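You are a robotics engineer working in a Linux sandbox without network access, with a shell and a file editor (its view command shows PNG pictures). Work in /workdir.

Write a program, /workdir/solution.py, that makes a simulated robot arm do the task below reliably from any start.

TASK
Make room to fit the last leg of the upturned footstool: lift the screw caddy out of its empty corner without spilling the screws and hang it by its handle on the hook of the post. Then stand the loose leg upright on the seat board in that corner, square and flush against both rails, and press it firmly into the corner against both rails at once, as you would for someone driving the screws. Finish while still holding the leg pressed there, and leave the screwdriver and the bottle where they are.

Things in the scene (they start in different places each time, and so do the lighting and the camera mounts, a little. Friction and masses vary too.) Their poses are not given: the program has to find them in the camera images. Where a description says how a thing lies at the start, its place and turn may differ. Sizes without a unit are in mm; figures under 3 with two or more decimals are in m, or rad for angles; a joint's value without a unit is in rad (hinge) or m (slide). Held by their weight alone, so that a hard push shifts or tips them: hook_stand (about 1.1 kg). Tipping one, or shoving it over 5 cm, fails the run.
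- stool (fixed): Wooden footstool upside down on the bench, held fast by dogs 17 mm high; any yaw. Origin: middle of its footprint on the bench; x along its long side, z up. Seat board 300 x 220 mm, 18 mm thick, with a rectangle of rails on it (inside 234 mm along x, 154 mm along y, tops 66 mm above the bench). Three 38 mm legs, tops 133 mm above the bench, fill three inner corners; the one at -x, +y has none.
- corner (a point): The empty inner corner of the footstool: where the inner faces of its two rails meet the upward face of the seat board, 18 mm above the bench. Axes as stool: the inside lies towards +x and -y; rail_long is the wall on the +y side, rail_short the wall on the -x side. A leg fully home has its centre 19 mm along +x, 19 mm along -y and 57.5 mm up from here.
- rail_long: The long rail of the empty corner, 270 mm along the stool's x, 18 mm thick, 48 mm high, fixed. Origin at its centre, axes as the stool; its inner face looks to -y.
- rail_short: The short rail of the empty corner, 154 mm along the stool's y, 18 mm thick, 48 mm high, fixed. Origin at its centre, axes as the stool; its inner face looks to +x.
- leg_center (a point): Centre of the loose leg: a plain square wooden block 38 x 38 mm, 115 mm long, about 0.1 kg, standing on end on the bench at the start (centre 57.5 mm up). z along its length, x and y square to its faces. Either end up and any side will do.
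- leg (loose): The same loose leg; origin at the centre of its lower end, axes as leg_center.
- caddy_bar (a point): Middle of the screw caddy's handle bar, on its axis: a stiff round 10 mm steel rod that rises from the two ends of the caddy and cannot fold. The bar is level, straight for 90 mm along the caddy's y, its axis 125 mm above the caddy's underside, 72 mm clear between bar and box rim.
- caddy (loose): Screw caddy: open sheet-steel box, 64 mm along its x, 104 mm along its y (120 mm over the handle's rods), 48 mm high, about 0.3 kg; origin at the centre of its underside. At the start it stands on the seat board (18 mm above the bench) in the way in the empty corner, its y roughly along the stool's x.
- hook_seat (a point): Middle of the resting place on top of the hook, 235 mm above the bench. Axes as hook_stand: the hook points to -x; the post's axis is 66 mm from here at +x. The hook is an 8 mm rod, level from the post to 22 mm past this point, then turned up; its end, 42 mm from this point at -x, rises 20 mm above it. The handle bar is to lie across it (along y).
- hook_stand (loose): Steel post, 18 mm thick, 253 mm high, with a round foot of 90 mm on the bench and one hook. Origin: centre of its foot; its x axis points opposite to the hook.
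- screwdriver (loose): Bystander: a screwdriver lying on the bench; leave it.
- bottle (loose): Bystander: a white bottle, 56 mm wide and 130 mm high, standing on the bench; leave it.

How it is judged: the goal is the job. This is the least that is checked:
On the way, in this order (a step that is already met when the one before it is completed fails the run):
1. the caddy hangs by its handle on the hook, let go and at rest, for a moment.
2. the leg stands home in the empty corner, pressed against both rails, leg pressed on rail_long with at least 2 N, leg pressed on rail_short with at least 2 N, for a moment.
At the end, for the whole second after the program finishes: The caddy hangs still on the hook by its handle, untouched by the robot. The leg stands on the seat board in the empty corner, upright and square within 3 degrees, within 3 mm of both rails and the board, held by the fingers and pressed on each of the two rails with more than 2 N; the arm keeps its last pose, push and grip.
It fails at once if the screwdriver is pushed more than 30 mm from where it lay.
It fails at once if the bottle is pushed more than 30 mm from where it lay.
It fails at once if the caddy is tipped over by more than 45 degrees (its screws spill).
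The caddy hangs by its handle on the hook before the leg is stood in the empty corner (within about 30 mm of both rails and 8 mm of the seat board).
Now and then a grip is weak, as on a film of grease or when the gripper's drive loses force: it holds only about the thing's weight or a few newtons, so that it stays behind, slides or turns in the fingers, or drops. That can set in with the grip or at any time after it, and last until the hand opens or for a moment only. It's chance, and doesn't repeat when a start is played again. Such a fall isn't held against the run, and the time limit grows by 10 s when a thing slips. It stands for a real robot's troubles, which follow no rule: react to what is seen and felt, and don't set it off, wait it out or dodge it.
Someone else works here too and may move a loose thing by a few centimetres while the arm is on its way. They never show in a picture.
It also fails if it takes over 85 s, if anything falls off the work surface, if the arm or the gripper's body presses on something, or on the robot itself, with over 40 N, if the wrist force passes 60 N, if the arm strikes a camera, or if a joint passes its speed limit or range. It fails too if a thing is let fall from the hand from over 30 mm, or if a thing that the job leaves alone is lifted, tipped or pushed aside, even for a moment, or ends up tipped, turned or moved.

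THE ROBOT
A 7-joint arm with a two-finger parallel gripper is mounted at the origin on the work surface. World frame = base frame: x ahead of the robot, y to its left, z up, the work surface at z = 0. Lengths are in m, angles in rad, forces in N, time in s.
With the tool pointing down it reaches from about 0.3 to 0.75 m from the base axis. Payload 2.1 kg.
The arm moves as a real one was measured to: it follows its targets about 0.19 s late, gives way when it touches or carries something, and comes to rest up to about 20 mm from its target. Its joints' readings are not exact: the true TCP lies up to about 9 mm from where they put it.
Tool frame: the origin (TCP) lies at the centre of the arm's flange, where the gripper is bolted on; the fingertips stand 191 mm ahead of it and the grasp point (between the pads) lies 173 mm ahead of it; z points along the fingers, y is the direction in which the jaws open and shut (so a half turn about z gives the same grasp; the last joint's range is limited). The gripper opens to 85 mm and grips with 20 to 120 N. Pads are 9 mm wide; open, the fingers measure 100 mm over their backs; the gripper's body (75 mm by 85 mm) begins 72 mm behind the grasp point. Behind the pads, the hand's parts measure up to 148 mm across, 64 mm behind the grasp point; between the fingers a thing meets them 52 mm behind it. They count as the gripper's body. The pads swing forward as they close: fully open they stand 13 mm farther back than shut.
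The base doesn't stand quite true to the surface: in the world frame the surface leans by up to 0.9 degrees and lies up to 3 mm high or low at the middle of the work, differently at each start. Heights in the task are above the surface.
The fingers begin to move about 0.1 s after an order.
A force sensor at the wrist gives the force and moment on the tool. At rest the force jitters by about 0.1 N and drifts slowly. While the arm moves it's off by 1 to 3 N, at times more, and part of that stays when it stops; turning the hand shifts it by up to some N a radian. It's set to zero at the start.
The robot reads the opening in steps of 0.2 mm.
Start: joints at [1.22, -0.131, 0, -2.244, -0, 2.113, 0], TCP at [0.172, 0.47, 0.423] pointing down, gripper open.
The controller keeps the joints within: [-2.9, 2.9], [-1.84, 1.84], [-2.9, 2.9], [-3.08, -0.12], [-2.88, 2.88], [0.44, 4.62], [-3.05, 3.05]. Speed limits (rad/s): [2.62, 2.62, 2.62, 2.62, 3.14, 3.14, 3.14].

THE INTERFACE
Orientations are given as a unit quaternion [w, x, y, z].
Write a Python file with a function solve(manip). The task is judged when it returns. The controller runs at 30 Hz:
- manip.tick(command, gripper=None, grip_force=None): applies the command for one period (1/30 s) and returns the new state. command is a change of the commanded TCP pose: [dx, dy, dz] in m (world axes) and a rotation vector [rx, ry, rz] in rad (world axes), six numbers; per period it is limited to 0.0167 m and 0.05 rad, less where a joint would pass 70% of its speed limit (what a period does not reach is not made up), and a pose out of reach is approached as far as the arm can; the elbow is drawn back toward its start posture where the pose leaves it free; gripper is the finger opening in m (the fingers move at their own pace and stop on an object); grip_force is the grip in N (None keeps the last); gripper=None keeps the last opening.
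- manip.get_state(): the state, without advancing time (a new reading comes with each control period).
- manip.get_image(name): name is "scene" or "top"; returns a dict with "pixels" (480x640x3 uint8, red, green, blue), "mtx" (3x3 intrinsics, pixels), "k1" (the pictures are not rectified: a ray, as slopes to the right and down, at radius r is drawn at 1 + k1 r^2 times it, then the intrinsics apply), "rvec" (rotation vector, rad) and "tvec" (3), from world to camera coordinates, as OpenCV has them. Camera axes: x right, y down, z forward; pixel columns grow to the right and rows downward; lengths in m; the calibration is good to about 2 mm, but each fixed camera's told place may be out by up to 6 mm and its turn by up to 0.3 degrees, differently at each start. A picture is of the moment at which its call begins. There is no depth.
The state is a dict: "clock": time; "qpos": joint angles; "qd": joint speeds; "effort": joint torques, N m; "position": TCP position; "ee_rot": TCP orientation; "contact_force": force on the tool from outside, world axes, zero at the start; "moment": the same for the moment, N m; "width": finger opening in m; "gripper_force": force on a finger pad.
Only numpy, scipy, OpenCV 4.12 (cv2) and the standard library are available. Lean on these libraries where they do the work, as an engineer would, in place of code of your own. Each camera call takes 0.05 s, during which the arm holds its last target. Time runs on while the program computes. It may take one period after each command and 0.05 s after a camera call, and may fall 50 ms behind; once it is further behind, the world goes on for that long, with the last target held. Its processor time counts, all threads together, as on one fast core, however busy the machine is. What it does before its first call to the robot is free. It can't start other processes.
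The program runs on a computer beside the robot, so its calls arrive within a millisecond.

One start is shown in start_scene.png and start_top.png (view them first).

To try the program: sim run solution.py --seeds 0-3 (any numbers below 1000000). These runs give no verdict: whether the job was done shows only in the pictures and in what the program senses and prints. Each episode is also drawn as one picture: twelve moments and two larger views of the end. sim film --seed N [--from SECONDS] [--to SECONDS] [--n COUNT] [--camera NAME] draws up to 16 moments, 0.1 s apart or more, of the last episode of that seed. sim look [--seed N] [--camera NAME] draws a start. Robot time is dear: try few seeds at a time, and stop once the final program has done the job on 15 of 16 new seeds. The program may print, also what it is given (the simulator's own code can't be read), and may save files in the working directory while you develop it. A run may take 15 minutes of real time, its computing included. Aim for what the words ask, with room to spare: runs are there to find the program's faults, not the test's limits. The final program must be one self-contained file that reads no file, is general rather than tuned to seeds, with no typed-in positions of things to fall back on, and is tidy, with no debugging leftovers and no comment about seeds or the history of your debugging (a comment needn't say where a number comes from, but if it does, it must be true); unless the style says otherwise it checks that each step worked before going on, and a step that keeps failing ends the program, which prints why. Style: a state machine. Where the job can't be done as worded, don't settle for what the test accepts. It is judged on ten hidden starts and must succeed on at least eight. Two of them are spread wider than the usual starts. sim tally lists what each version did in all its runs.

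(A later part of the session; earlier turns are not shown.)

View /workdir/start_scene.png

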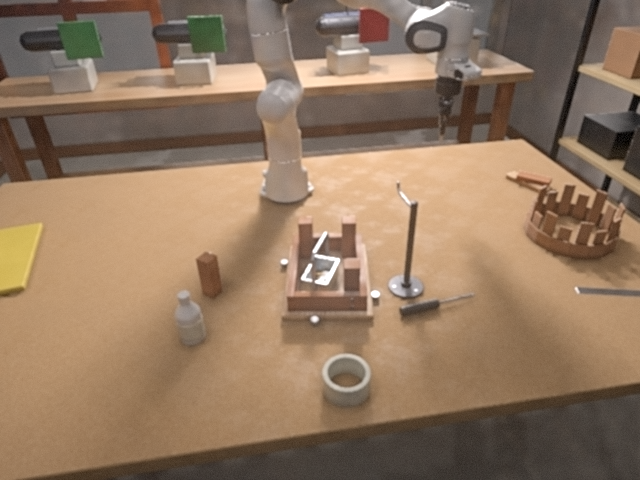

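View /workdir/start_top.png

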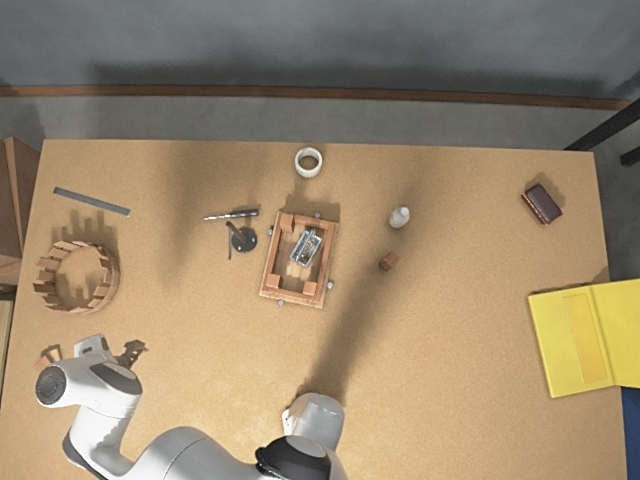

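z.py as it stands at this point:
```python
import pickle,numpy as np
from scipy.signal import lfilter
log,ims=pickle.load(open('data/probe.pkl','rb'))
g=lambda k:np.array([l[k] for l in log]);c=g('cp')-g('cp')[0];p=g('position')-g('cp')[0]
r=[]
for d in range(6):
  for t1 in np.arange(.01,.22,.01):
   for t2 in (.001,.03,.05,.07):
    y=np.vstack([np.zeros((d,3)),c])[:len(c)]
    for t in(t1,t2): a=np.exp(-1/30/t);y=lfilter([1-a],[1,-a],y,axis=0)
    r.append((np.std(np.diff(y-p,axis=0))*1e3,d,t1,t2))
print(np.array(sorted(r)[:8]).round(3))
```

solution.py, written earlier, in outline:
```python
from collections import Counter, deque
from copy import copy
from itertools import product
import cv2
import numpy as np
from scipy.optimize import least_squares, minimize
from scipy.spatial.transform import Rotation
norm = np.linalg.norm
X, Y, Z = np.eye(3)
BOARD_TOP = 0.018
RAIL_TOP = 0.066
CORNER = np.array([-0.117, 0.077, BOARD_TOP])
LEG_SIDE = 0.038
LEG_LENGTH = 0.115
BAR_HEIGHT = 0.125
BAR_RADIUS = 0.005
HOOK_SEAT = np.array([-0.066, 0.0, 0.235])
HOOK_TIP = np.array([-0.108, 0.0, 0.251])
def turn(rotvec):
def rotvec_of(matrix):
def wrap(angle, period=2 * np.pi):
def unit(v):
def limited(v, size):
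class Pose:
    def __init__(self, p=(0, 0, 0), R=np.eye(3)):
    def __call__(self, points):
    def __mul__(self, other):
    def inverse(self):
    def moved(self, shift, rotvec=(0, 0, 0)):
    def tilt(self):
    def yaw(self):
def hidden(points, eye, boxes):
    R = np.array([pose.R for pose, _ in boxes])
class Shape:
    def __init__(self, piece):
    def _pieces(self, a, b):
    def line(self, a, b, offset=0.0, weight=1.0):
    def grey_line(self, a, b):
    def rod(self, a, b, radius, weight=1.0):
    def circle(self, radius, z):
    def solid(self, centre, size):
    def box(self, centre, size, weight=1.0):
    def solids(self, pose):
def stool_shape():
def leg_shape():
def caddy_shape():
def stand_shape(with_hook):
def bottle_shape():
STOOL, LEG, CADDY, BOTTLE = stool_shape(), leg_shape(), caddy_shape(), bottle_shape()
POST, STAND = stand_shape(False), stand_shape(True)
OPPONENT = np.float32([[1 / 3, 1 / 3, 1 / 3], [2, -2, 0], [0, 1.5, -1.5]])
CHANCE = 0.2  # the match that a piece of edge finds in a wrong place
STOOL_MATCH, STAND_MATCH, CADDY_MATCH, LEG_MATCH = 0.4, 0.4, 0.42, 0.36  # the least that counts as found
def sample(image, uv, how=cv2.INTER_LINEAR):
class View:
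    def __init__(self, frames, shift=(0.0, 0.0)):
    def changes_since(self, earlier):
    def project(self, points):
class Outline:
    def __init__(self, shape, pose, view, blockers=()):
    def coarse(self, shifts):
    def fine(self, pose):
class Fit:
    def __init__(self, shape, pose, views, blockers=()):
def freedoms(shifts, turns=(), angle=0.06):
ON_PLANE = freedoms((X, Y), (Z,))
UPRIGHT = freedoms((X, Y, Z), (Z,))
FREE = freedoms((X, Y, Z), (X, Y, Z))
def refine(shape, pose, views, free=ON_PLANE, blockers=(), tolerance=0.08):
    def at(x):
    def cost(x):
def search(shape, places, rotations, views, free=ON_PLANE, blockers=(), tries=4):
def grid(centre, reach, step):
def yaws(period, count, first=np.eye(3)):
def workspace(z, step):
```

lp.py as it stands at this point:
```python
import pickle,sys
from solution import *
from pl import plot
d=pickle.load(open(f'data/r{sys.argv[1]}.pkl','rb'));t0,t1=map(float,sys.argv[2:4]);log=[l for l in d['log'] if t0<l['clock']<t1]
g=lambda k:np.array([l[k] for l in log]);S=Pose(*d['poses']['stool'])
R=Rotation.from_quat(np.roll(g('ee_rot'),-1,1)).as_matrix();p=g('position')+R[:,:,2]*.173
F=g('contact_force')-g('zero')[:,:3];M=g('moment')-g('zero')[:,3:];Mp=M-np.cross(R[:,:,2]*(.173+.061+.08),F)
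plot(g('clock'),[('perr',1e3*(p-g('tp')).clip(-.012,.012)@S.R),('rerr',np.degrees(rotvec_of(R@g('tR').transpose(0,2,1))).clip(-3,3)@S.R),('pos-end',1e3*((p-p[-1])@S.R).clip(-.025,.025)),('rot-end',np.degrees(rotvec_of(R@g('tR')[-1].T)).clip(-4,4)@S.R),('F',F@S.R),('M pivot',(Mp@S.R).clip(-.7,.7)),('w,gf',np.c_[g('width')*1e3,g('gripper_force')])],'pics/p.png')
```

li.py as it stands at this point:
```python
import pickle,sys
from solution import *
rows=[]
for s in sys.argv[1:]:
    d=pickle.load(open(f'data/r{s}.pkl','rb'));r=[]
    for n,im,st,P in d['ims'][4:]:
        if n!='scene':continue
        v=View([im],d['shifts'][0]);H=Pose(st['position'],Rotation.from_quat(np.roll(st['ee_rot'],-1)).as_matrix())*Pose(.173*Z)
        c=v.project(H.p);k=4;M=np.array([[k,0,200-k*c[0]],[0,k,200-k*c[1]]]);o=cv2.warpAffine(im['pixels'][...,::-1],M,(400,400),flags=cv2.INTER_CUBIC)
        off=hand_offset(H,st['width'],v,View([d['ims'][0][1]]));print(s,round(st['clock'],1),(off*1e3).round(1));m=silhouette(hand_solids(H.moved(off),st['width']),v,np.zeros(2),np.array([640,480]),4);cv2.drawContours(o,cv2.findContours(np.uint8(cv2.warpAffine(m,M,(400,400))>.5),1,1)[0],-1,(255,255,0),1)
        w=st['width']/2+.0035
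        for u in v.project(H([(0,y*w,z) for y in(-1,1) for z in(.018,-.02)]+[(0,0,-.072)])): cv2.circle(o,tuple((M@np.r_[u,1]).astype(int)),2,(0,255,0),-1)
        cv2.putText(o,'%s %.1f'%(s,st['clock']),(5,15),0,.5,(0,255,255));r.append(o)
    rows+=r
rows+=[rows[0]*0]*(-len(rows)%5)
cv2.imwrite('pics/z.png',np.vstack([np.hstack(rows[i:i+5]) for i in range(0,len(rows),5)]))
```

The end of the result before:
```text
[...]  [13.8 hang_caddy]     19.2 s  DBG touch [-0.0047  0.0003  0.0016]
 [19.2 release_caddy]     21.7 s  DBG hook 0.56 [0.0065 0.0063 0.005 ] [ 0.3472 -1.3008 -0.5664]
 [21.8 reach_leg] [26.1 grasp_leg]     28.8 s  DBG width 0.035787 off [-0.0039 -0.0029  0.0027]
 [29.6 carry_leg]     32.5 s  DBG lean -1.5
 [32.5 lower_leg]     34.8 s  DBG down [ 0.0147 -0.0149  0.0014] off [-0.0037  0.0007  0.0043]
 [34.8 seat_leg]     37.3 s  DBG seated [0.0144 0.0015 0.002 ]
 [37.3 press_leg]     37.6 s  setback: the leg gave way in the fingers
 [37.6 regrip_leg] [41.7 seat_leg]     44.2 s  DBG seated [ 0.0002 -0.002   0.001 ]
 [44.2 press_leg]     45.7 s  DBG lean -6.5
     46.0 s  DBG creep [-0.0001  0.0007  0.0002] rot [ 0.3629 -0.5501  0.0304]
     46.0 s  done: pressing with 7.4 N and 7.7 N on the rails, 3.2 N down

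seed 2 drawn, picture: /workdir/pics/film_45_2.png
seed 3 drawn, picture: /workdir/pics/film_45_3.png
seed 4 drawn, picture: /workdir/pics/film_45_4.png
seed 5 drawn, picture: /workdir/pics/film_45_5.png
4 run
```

```bash
cd /workdir; sed -i "s/if n!='scene':continue/if n!='scene' or st['clock']-last<.12:continue\n        last=st['clock']/; s/;r=\[\]$/;r=[];last=0/" li.py; python3 li.py 3 5; python3 lp.py 5 32 50; cp pics/p.png pics/p0.png;python3 lp.py 2 50 68; python3 -c "
import cv2,numpy as np,pickle
cv2.imwrite('pics/p.png',np.vstack([cv2.imread(f)[420:1260] for f in('pics/p0.png','pics/p.png')]))
for s,t in((2,44.7),(3,30.1),(4,28.8),(5,28)):
    L=[l for l in pickle.load(open(f'data/r{s}.pkl','rb'))['log'] if l['clock']>t]
    print([(round(l['width']*1e3,1),round(l['gripper_force'])) for l in L[8:26]+L[26::40]])"
```

View /workdir/pics/z.png

View /workdir/pics/p.png

```text
3 5.5 [ 0.6  1.2 -0.8]
3 7.1 [-0.1  1.8  0.3]
3 9.8 [ 0.2  2.9 -0.1]
3 14.9 [-7.6 -3.1 18.2]
3 22.8 [-7.  -4.5 17. ]
3 27.8 [-0.8 -3.4 -1.4]
3 29.7 [-1.6 -3.4 -0.3]
3 35.2 [-7.7  0.  12.4]
3 45.0 [-8.2 -0.5 11.9]
5 4.8 [-9.9  2.  16.8]
5 6.6 [-11.3   1.3  16.7]
5 9.2 [-6.8  3.4 13.6]
5 13.5 [-2.3  1.6  4. ]
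5 21.4 [-1.2  1.3  1.7]
5 26.0 [-3.9 -3.6  3.4]
5 27.6 [-4.1 -3.7  3.4]
5 32.3 [-3.1  1.1  5.2]
5 45.5 [-3.2 -3.5  2.6]
[(43.6, 0), (41.8, 0), (39.9, 0), (38.2, 13), (37.9, 22), (37.4, 36), (37.1, 48), (36.8, 62), (36.4, 81), (36.4, 82), (37.0, 47), (37.3, 38), (37.3, 35), (37.3, 35), (37.3, 34), (37.3, 34), (37.3, 34), (37.3, 34), (37.3, 34), (37.3, 34), (37.3, 34), (37.3, 34), (37.3, 34), (37.3, 34), (37.3, 34), (35.6, 120), (35.6, 120), (72.0, 0), (35.6, 119), (35.6, 120), (35.6, 120), (35.6, 120), (35.6, 120), (35.6, 120)]
[(41.8, 0), (39.9, 0), (38.1, 4), (37.6, 20), (37.3, 37), (37.0, 48), (36.7, 63), (36.4, 77), (36.2, 91), (35.9, 105), (35.6, 119), (35.6, 119), (35.6, 119), (35.6, 119), (35.6, 119), (35.6, 119), (35.6, 119), (35.6, 119), (35.6, 119), (35.6, 120), (35.6, 120), (35.6, 120), (35.6, 120), (35.6, 120), (35.6, 120), (35.6, 120), (35.6, 120), (35.6, 120), (35.6, 120)]
[(43.6, 0), (41.8, 0), (39.9, 0), (38.1, 2), (37.6, 21), (37.1, 38), (37.0, 50), (36.7, 63), (36.4, 77), (36.1, 91), (36.1, 91), (36.1, 91), (37.1, 44), (37.3, 35), (37.3, 33), (37.3, 33), (37.3, 33), (37.3, 33), (37.3, 33), (37.3, 32), (37.3, 32), (37.3, 33), (37.3, 33), (37.3, 33), (37.3, 33), (37.3, 32), (35.6, 120), (35.6, 120), (35.6, 120)]
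[(45.6, 0), (43.6, 0), (41.8, 0), (39.9, 0), (38.1, 8), (37.8, 20), (37.3, 38), (37.0, 50), (36.7, 63), (36.5, 77), (36.2, 91), (35.9, 105), (35.8, 119), (35.8, 119), (35.8, 119), (35.8, 119), (35.8, 119), (35.8, 119), (35.8, 119), (35.8, 119), (35.8, 119), (35.8, 119), (35.8, 119), (35.8, 119), (35.8, 119), (35.8, 120), (40.8, 0), (49.4, 0), (35.6, 120), (35.6, 120), (35.6, 120)]
```

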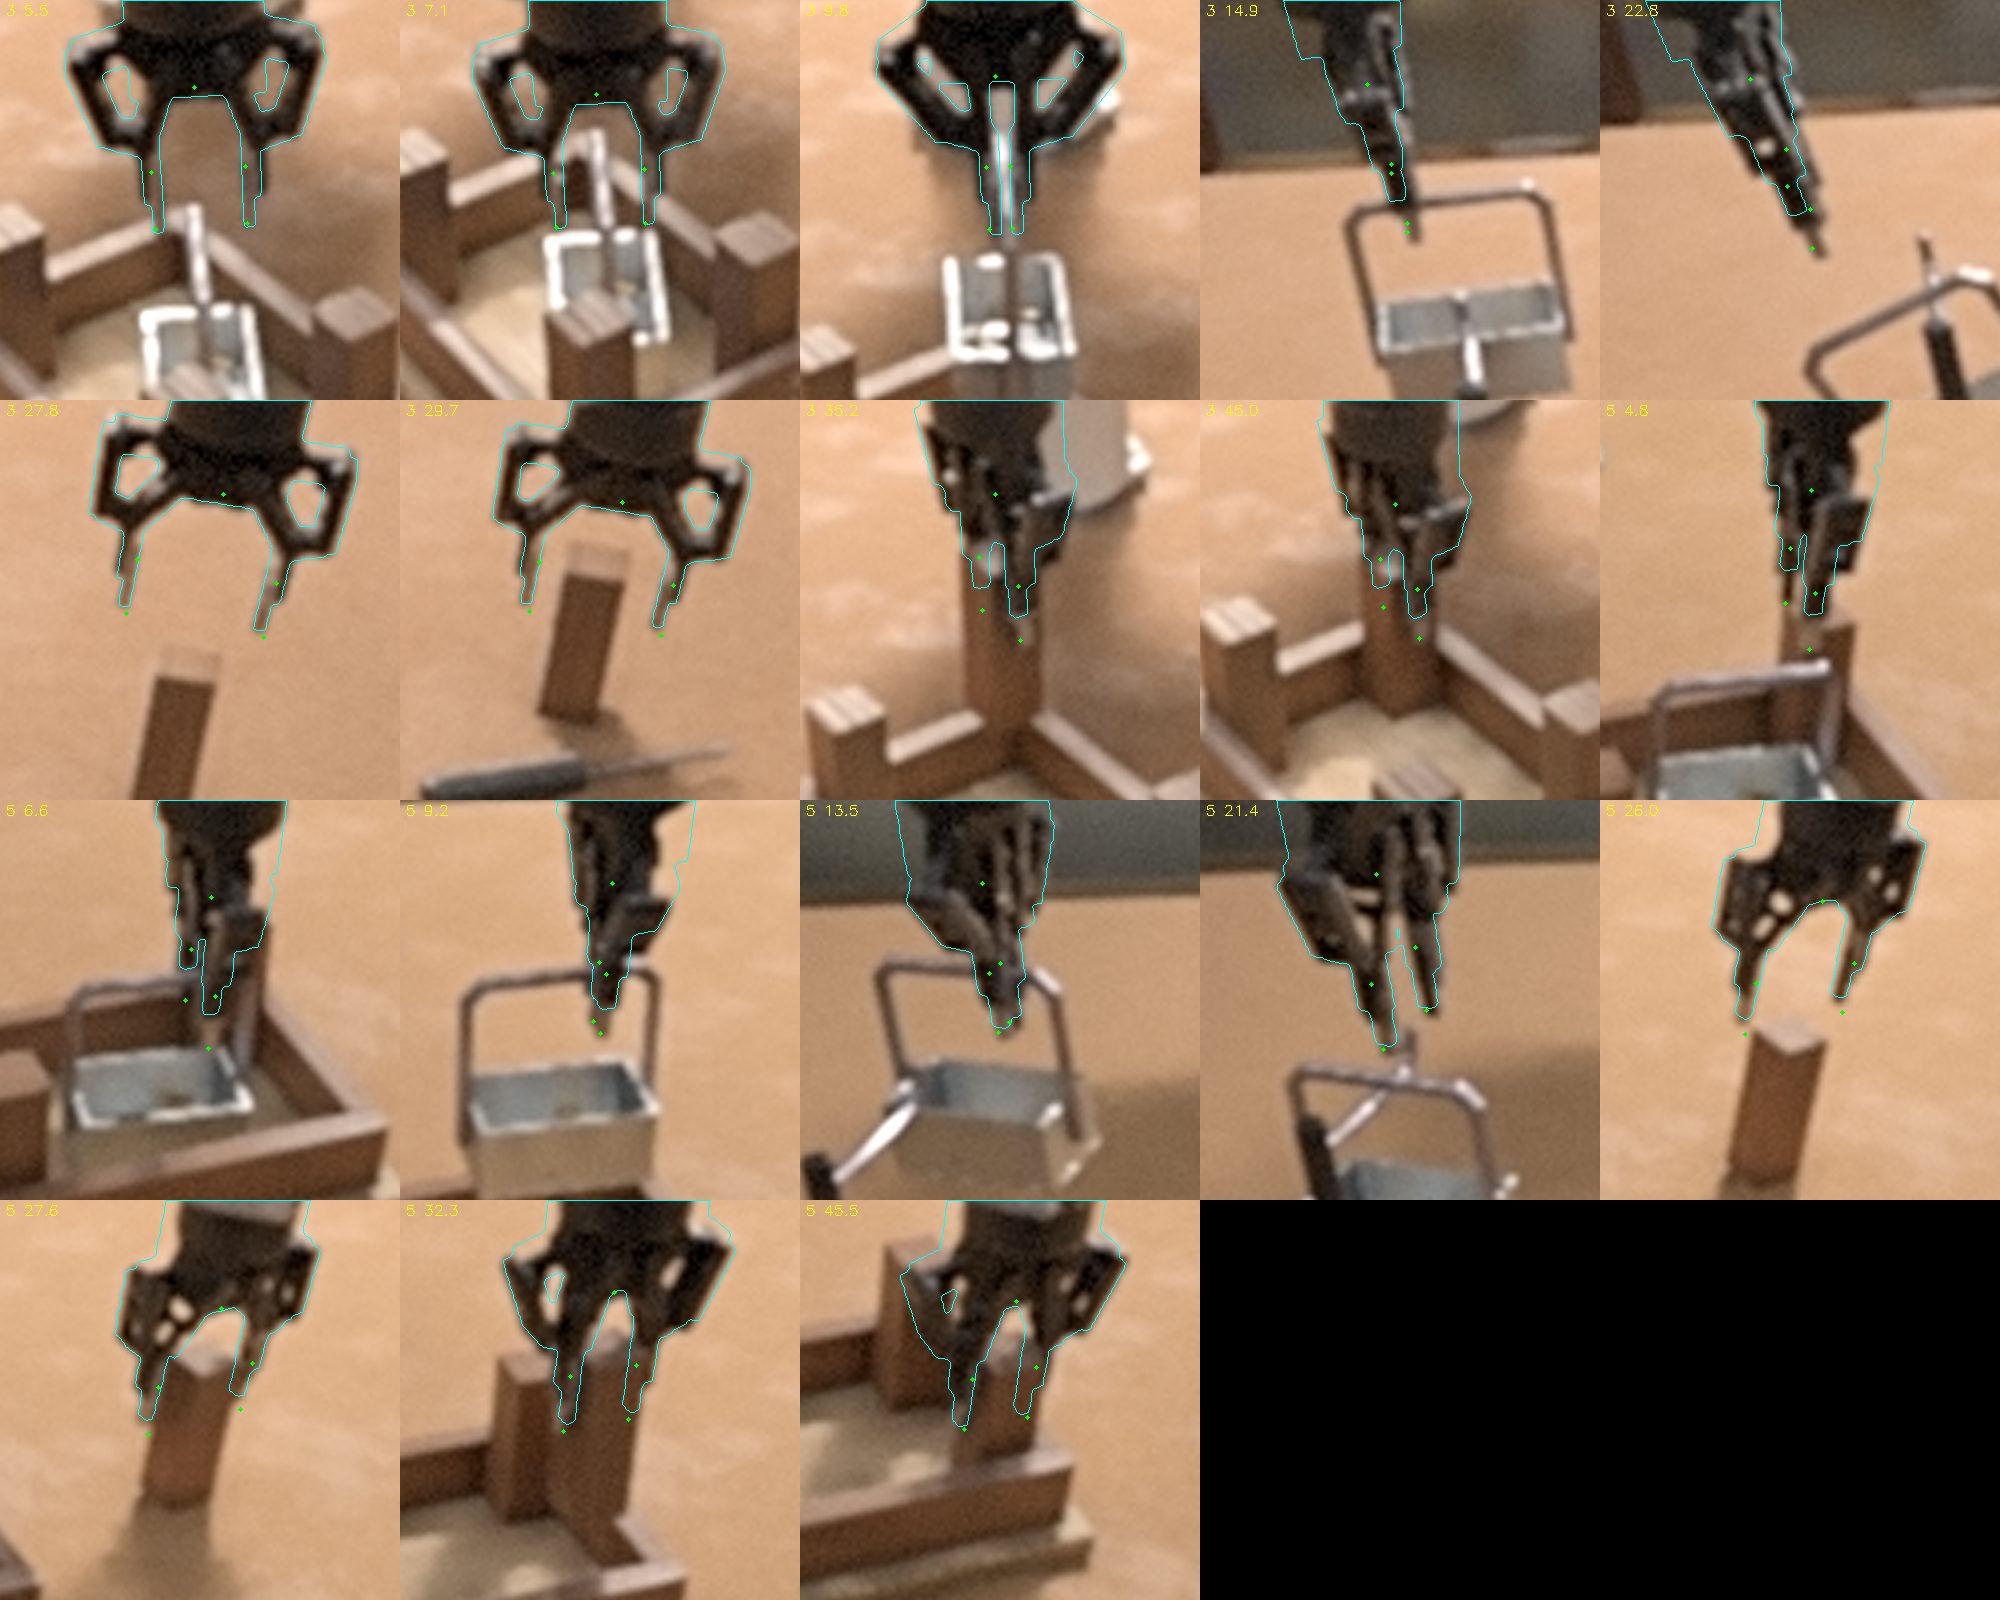

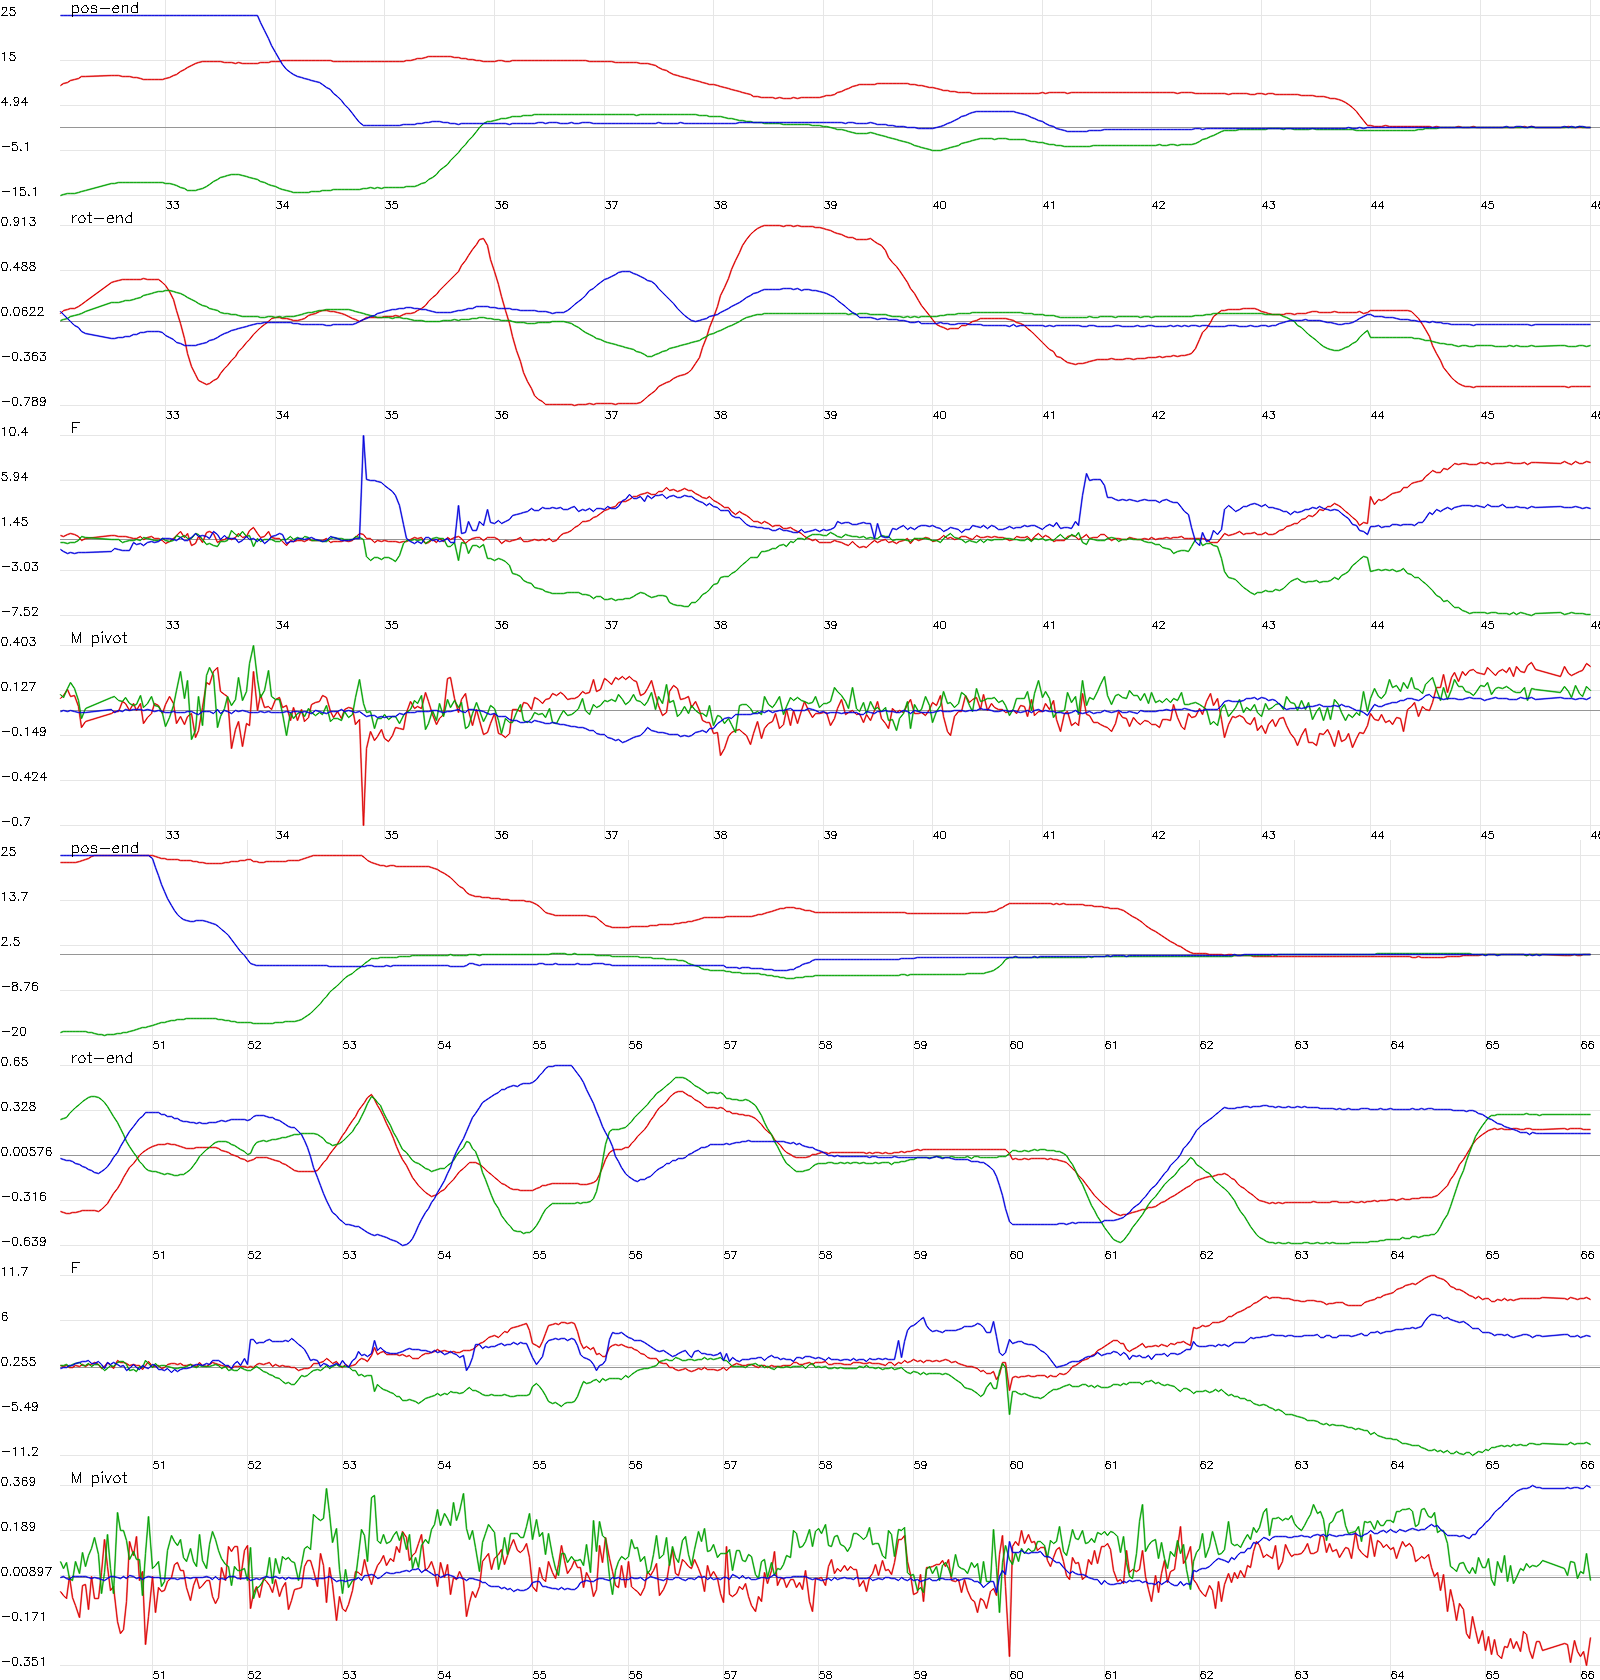

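```bash
cd /workdir; cat > z.py <<'E'
import pickle
from solution import *
for s in range(6):
    d=pickle.load(open(f'data/r{s}.pkl','rb'));L=d['log'];i=next(i for i,l in enumerate(L) if l['gripper_force']>30);o=[]
    for k in range(i-30,i+70,10):
        R=Rotation.from_quat(np.roll(L[k]['ee_rot'],-1)).as_matrix();w=np.mean([np.r_[l['contact_force'],l['moment']]-l['zero'] for l in L[k:k+8]],0)
        o.append('%.1f/%.3f/%d'%(w[2],w[3:]@R[:,1],L[k]['gripper_force']))
    print(s,*o)
    if s>1:
        S=Pose(*d['poses']['stand']);C=Pose(*d['poses']['caddy']);I=d['ims']
        for a,b in zip(I,I[1:]):
            if a[0]=='scene' and b[0]=='top' and a[2]['clock']>24:
                V=[View([x[1]],sh) for x,sh in zip((a,b),d['shifts'])];f=refine(CADDY,refine(CADDY,C,V,FREE).pose,V,FREE)
                u=V[0].project(C(-.06*Z)).astype(int);P=cv2.GaussianBlur(np.log(V[0].rgb[u[1]-35:u[1]+35,u[0]-35:u[0]+35,1]),(0,0),1);P-=cv2.GaussianBlur(P,(0,0),3)
                print('   ',round(a[2]['clock'],1),round(f.match,2),np.degrees(rotvec_of(S.R.T@f.pose.R)).round(1),'diff %.3f'%(abs(P-Q).max() if 'Q' in dir() else 0));Q=P
E
python3 z.py
```

```text
0 -0.1/0.005/0 -0.2/0.006/0 0.1/0.010/0 0.8/-0.114/36 0.3/-0.031/78 -4.5/0.097/78 -3.2/0.102/78 -3.6/0.070/78 -3.4/0.071/78 -3.4/0.245/78
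1 -0.0/0.002/0 0.0/0.000/0 0.9/-0.070/0 1.2/-0.088/36 -0.1/0.218/78 -4.9/0.081/78 -4.1/0.099/78 -3.4/0.059/78 -3.9/0.058/78 -4.0/0.168/78
2 -0.1/0.012/0 -0.0/0.011/0 0.1/0.000/0 -1.0/0.090/36 -2.0/-0.002/78 -3.8/0.062/78 -2.5/0.053/78 -2.5/0.060/78 -2.5/0.070/78 -3.3/0.128/78
    24.2 0.64 [ 2.5 -1.8  2.7] diff 0.000
    26.6 0.54 [ 3.3 -3.  -0. ] diff 0.129
    30.2 0.64 [ 2.7 -1.8  2.7] diff 0.066
    32.6 0.56 [ 2.6 -3.4  1.9] diff 0.073
    36.1 0.64 [ 2.8 -1.8  2.6] diff 0.068
    38.6 0.54 [ 2.3 -2.   1.7] diff 0.069
    42.1 0.64 [ 2.8 -1.8  2.8] diff 0.279
    44.3 0.63 [ 2.1 -2.   2.6] diff 0.058
    49.5 0.64 [ 2.7 -1.8  2.6] diff 0.279
    65.7 0.63 [ 2.3 -1.6  2.6] diff 0.204
3 -0.5/0.008/0 -0.1/0.006/0 0.1/0.003/0 -1.4/0.140/36 -2.6/0.010/78 -4.5/0.099/78 -3.6/0.078/78 -3.2/0.080/78 -3.2/0.090/78 -4.8/0.101/78
    27.8 0.48 [12.8 -1.5 10.6] diff 0.860
    29.7 0.46 [ 9.6  1.2 13.9] diff 0.165
    35.2 0.47 [10.4 -1.1 16.6] diff 0.052
    45.1 0.46 [10.9  0.9 10. ] diff 0.051
4 0.0/0.036/0 0.1/0.030/0 0.5/0.010/0 -0.2/-0.146/35 -1.2/-0.083/77 -2.7/0.094/77 -2.3/0.053/77 -1.9/0.063/77 -2.2/0.073/77 -3.2/0.067/77
    26.7 0.62 [ 0.9 -1.1 -5.5] diff 0.718
    28.4 0.62 [ 1.2 -1.1 -5.7] diff 0.036
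    34.2 0.62 [ 1.3 -1.2 -5.9] diff 0.110
    43.6 0.62 [ 1.1 -0.7 -6.1] diff 0.050
5 -0.6/0.020/0 -0.1/0.011/0 -0.0/-0.005/0 -1.6/-0.014/36 -2.0/-0.046/77 -3.5/0.053/77 -2.3/0.042/77 -1.7/0.046/77 -2.1/0.049/77 -2.6/0.146/77
    26.0 0.57 [ 2.  -2.1 -2.5] diff 0.549
    27.6 0.56 [ 2.6 -1.7 -3.7] diff 0.101
    32.3 0.57 [ 2.  -2.3 -2.5] diff 0.166
    45.5 0.55 [ 2.8 -1.4 -3.6] diff 0.110
```

```bash
cd /workdir; sed -i 's/;cv2.drawContours.*//; s/;print(s,round.*round(1));/;/' li.py; python3 li.py 4 ; python3 lp.py 4 28 50; python3 - <<'E'
import pickle,numpy as np
for s,a,b in((2,54.6,56),(4,38,41)):
    L=pickle.load(open(f'/workdir/data/r{s}.pkl','rb'))['log']
    i=next(i for i,l in enumerate(L) if l['clock']>a-3 and l['gripper_force']>60)
    for l in L[i-8:i+4]: print(s,round(l['clock'],2),round(l['width']*1e3,1),round(l['gripper_force'],1),(l['contact_force']-l['zero'][:3]).round(1))
E
sim tally
```

View /workdir/pics/z.png

View /workdir/pics/p.png

```text
2 54.03 37.3 34.2 [-3.7  2.   1.9]
2 54.07 37.3 34.2 [-3.7  1.7  1.6]
2 54.1 37.3 34.2 [-3.6  1.8  1.7]
2 54.13 37.3 34.2 [-3.2  1.6  1.9]
2 54.17 37.3 34.2 [-3.5  1.6  1.7]
2 54.2 37.3 34.2 [-3.3  1.6  1.5]
2 54.23 37.3 34.2 [-3.4  1.8  1.3]
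2 54.27 37.3 34.2 [-3.6  1.5  1.5]
2 54.3 35.6 120.0 [-3.4  1.2 -0.4]
2 54.33 35.6 119.7 [-3.2  1.   0.2]
2 54.37 35.6 119.7 [-3.6  1.3  1.3]
2 54.4 35.6 119.6 [-3.8  1.2  2.8]
4 39.23 37.3 32.3 [-2.8  1.9  1.7]
4 39.27 37.3 32.3 [-2.4  2.1  1.2]
4 39.3 37.3 32.3 [-2.3  1.9  1.4]
4 39.33 37.3 32.3 [-2.1  1.4  1.5]
4 39.37 37.3 32.3 [-2.   1.6  1.7]
4 39.4 37.3 32.3 [-2.3  1.   2. ]
4 39.43 37.3 32.3 [-2.1  1.3  1.5]
4 39.47 37.3 32.3 [-2.2  1.4  0.9]
4 39.5 35.6 119.8 [-1.9  1.3  0.3]
4 39.53 35.6 119.7 [-1.4  0.8  0.4]
4 39.57 35.6 119.7 [-1.5  0.6  0.3]
4 39.6 35.6 119.7 [-3.2  1.5  2.8]
version 1, cap.py: 4 runs, on seeds 0-3; peak wrist force 0 N, highest fall 0 mm, largest shift of a thing to be left alone 0 mm
version 2, cap.py: 32 runs, on seeds 0-31; peak wrist force 0 N, highest fall 0 mm, largest shift of a thing to be left alone 0 mm
version 3, probe.py: 1 runs, on seeds 0; peak wrist force 1 N, highest fall 0 mm, largest shift of a thing to be left alone 0 mm
version 4, dev.py: 2 runs, on seeds 0-1; peak wrist force 4 N, highest fall 0 mm, largest shift of a thing to be left alone 0 mm
version 5, dev.py: 2 runs, on seeds 0-1; peak wrist force 17 N, highest fall 0 mm, largest shift of a thing to be left alone 0 mm
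version 6, dev.py: 4 runs, on seeds 2-5; peak wrist force 17 N, highest fall 0 mm, largest shift of a thing to be left alone 0 mm
The program as it stands hasn't run.
```

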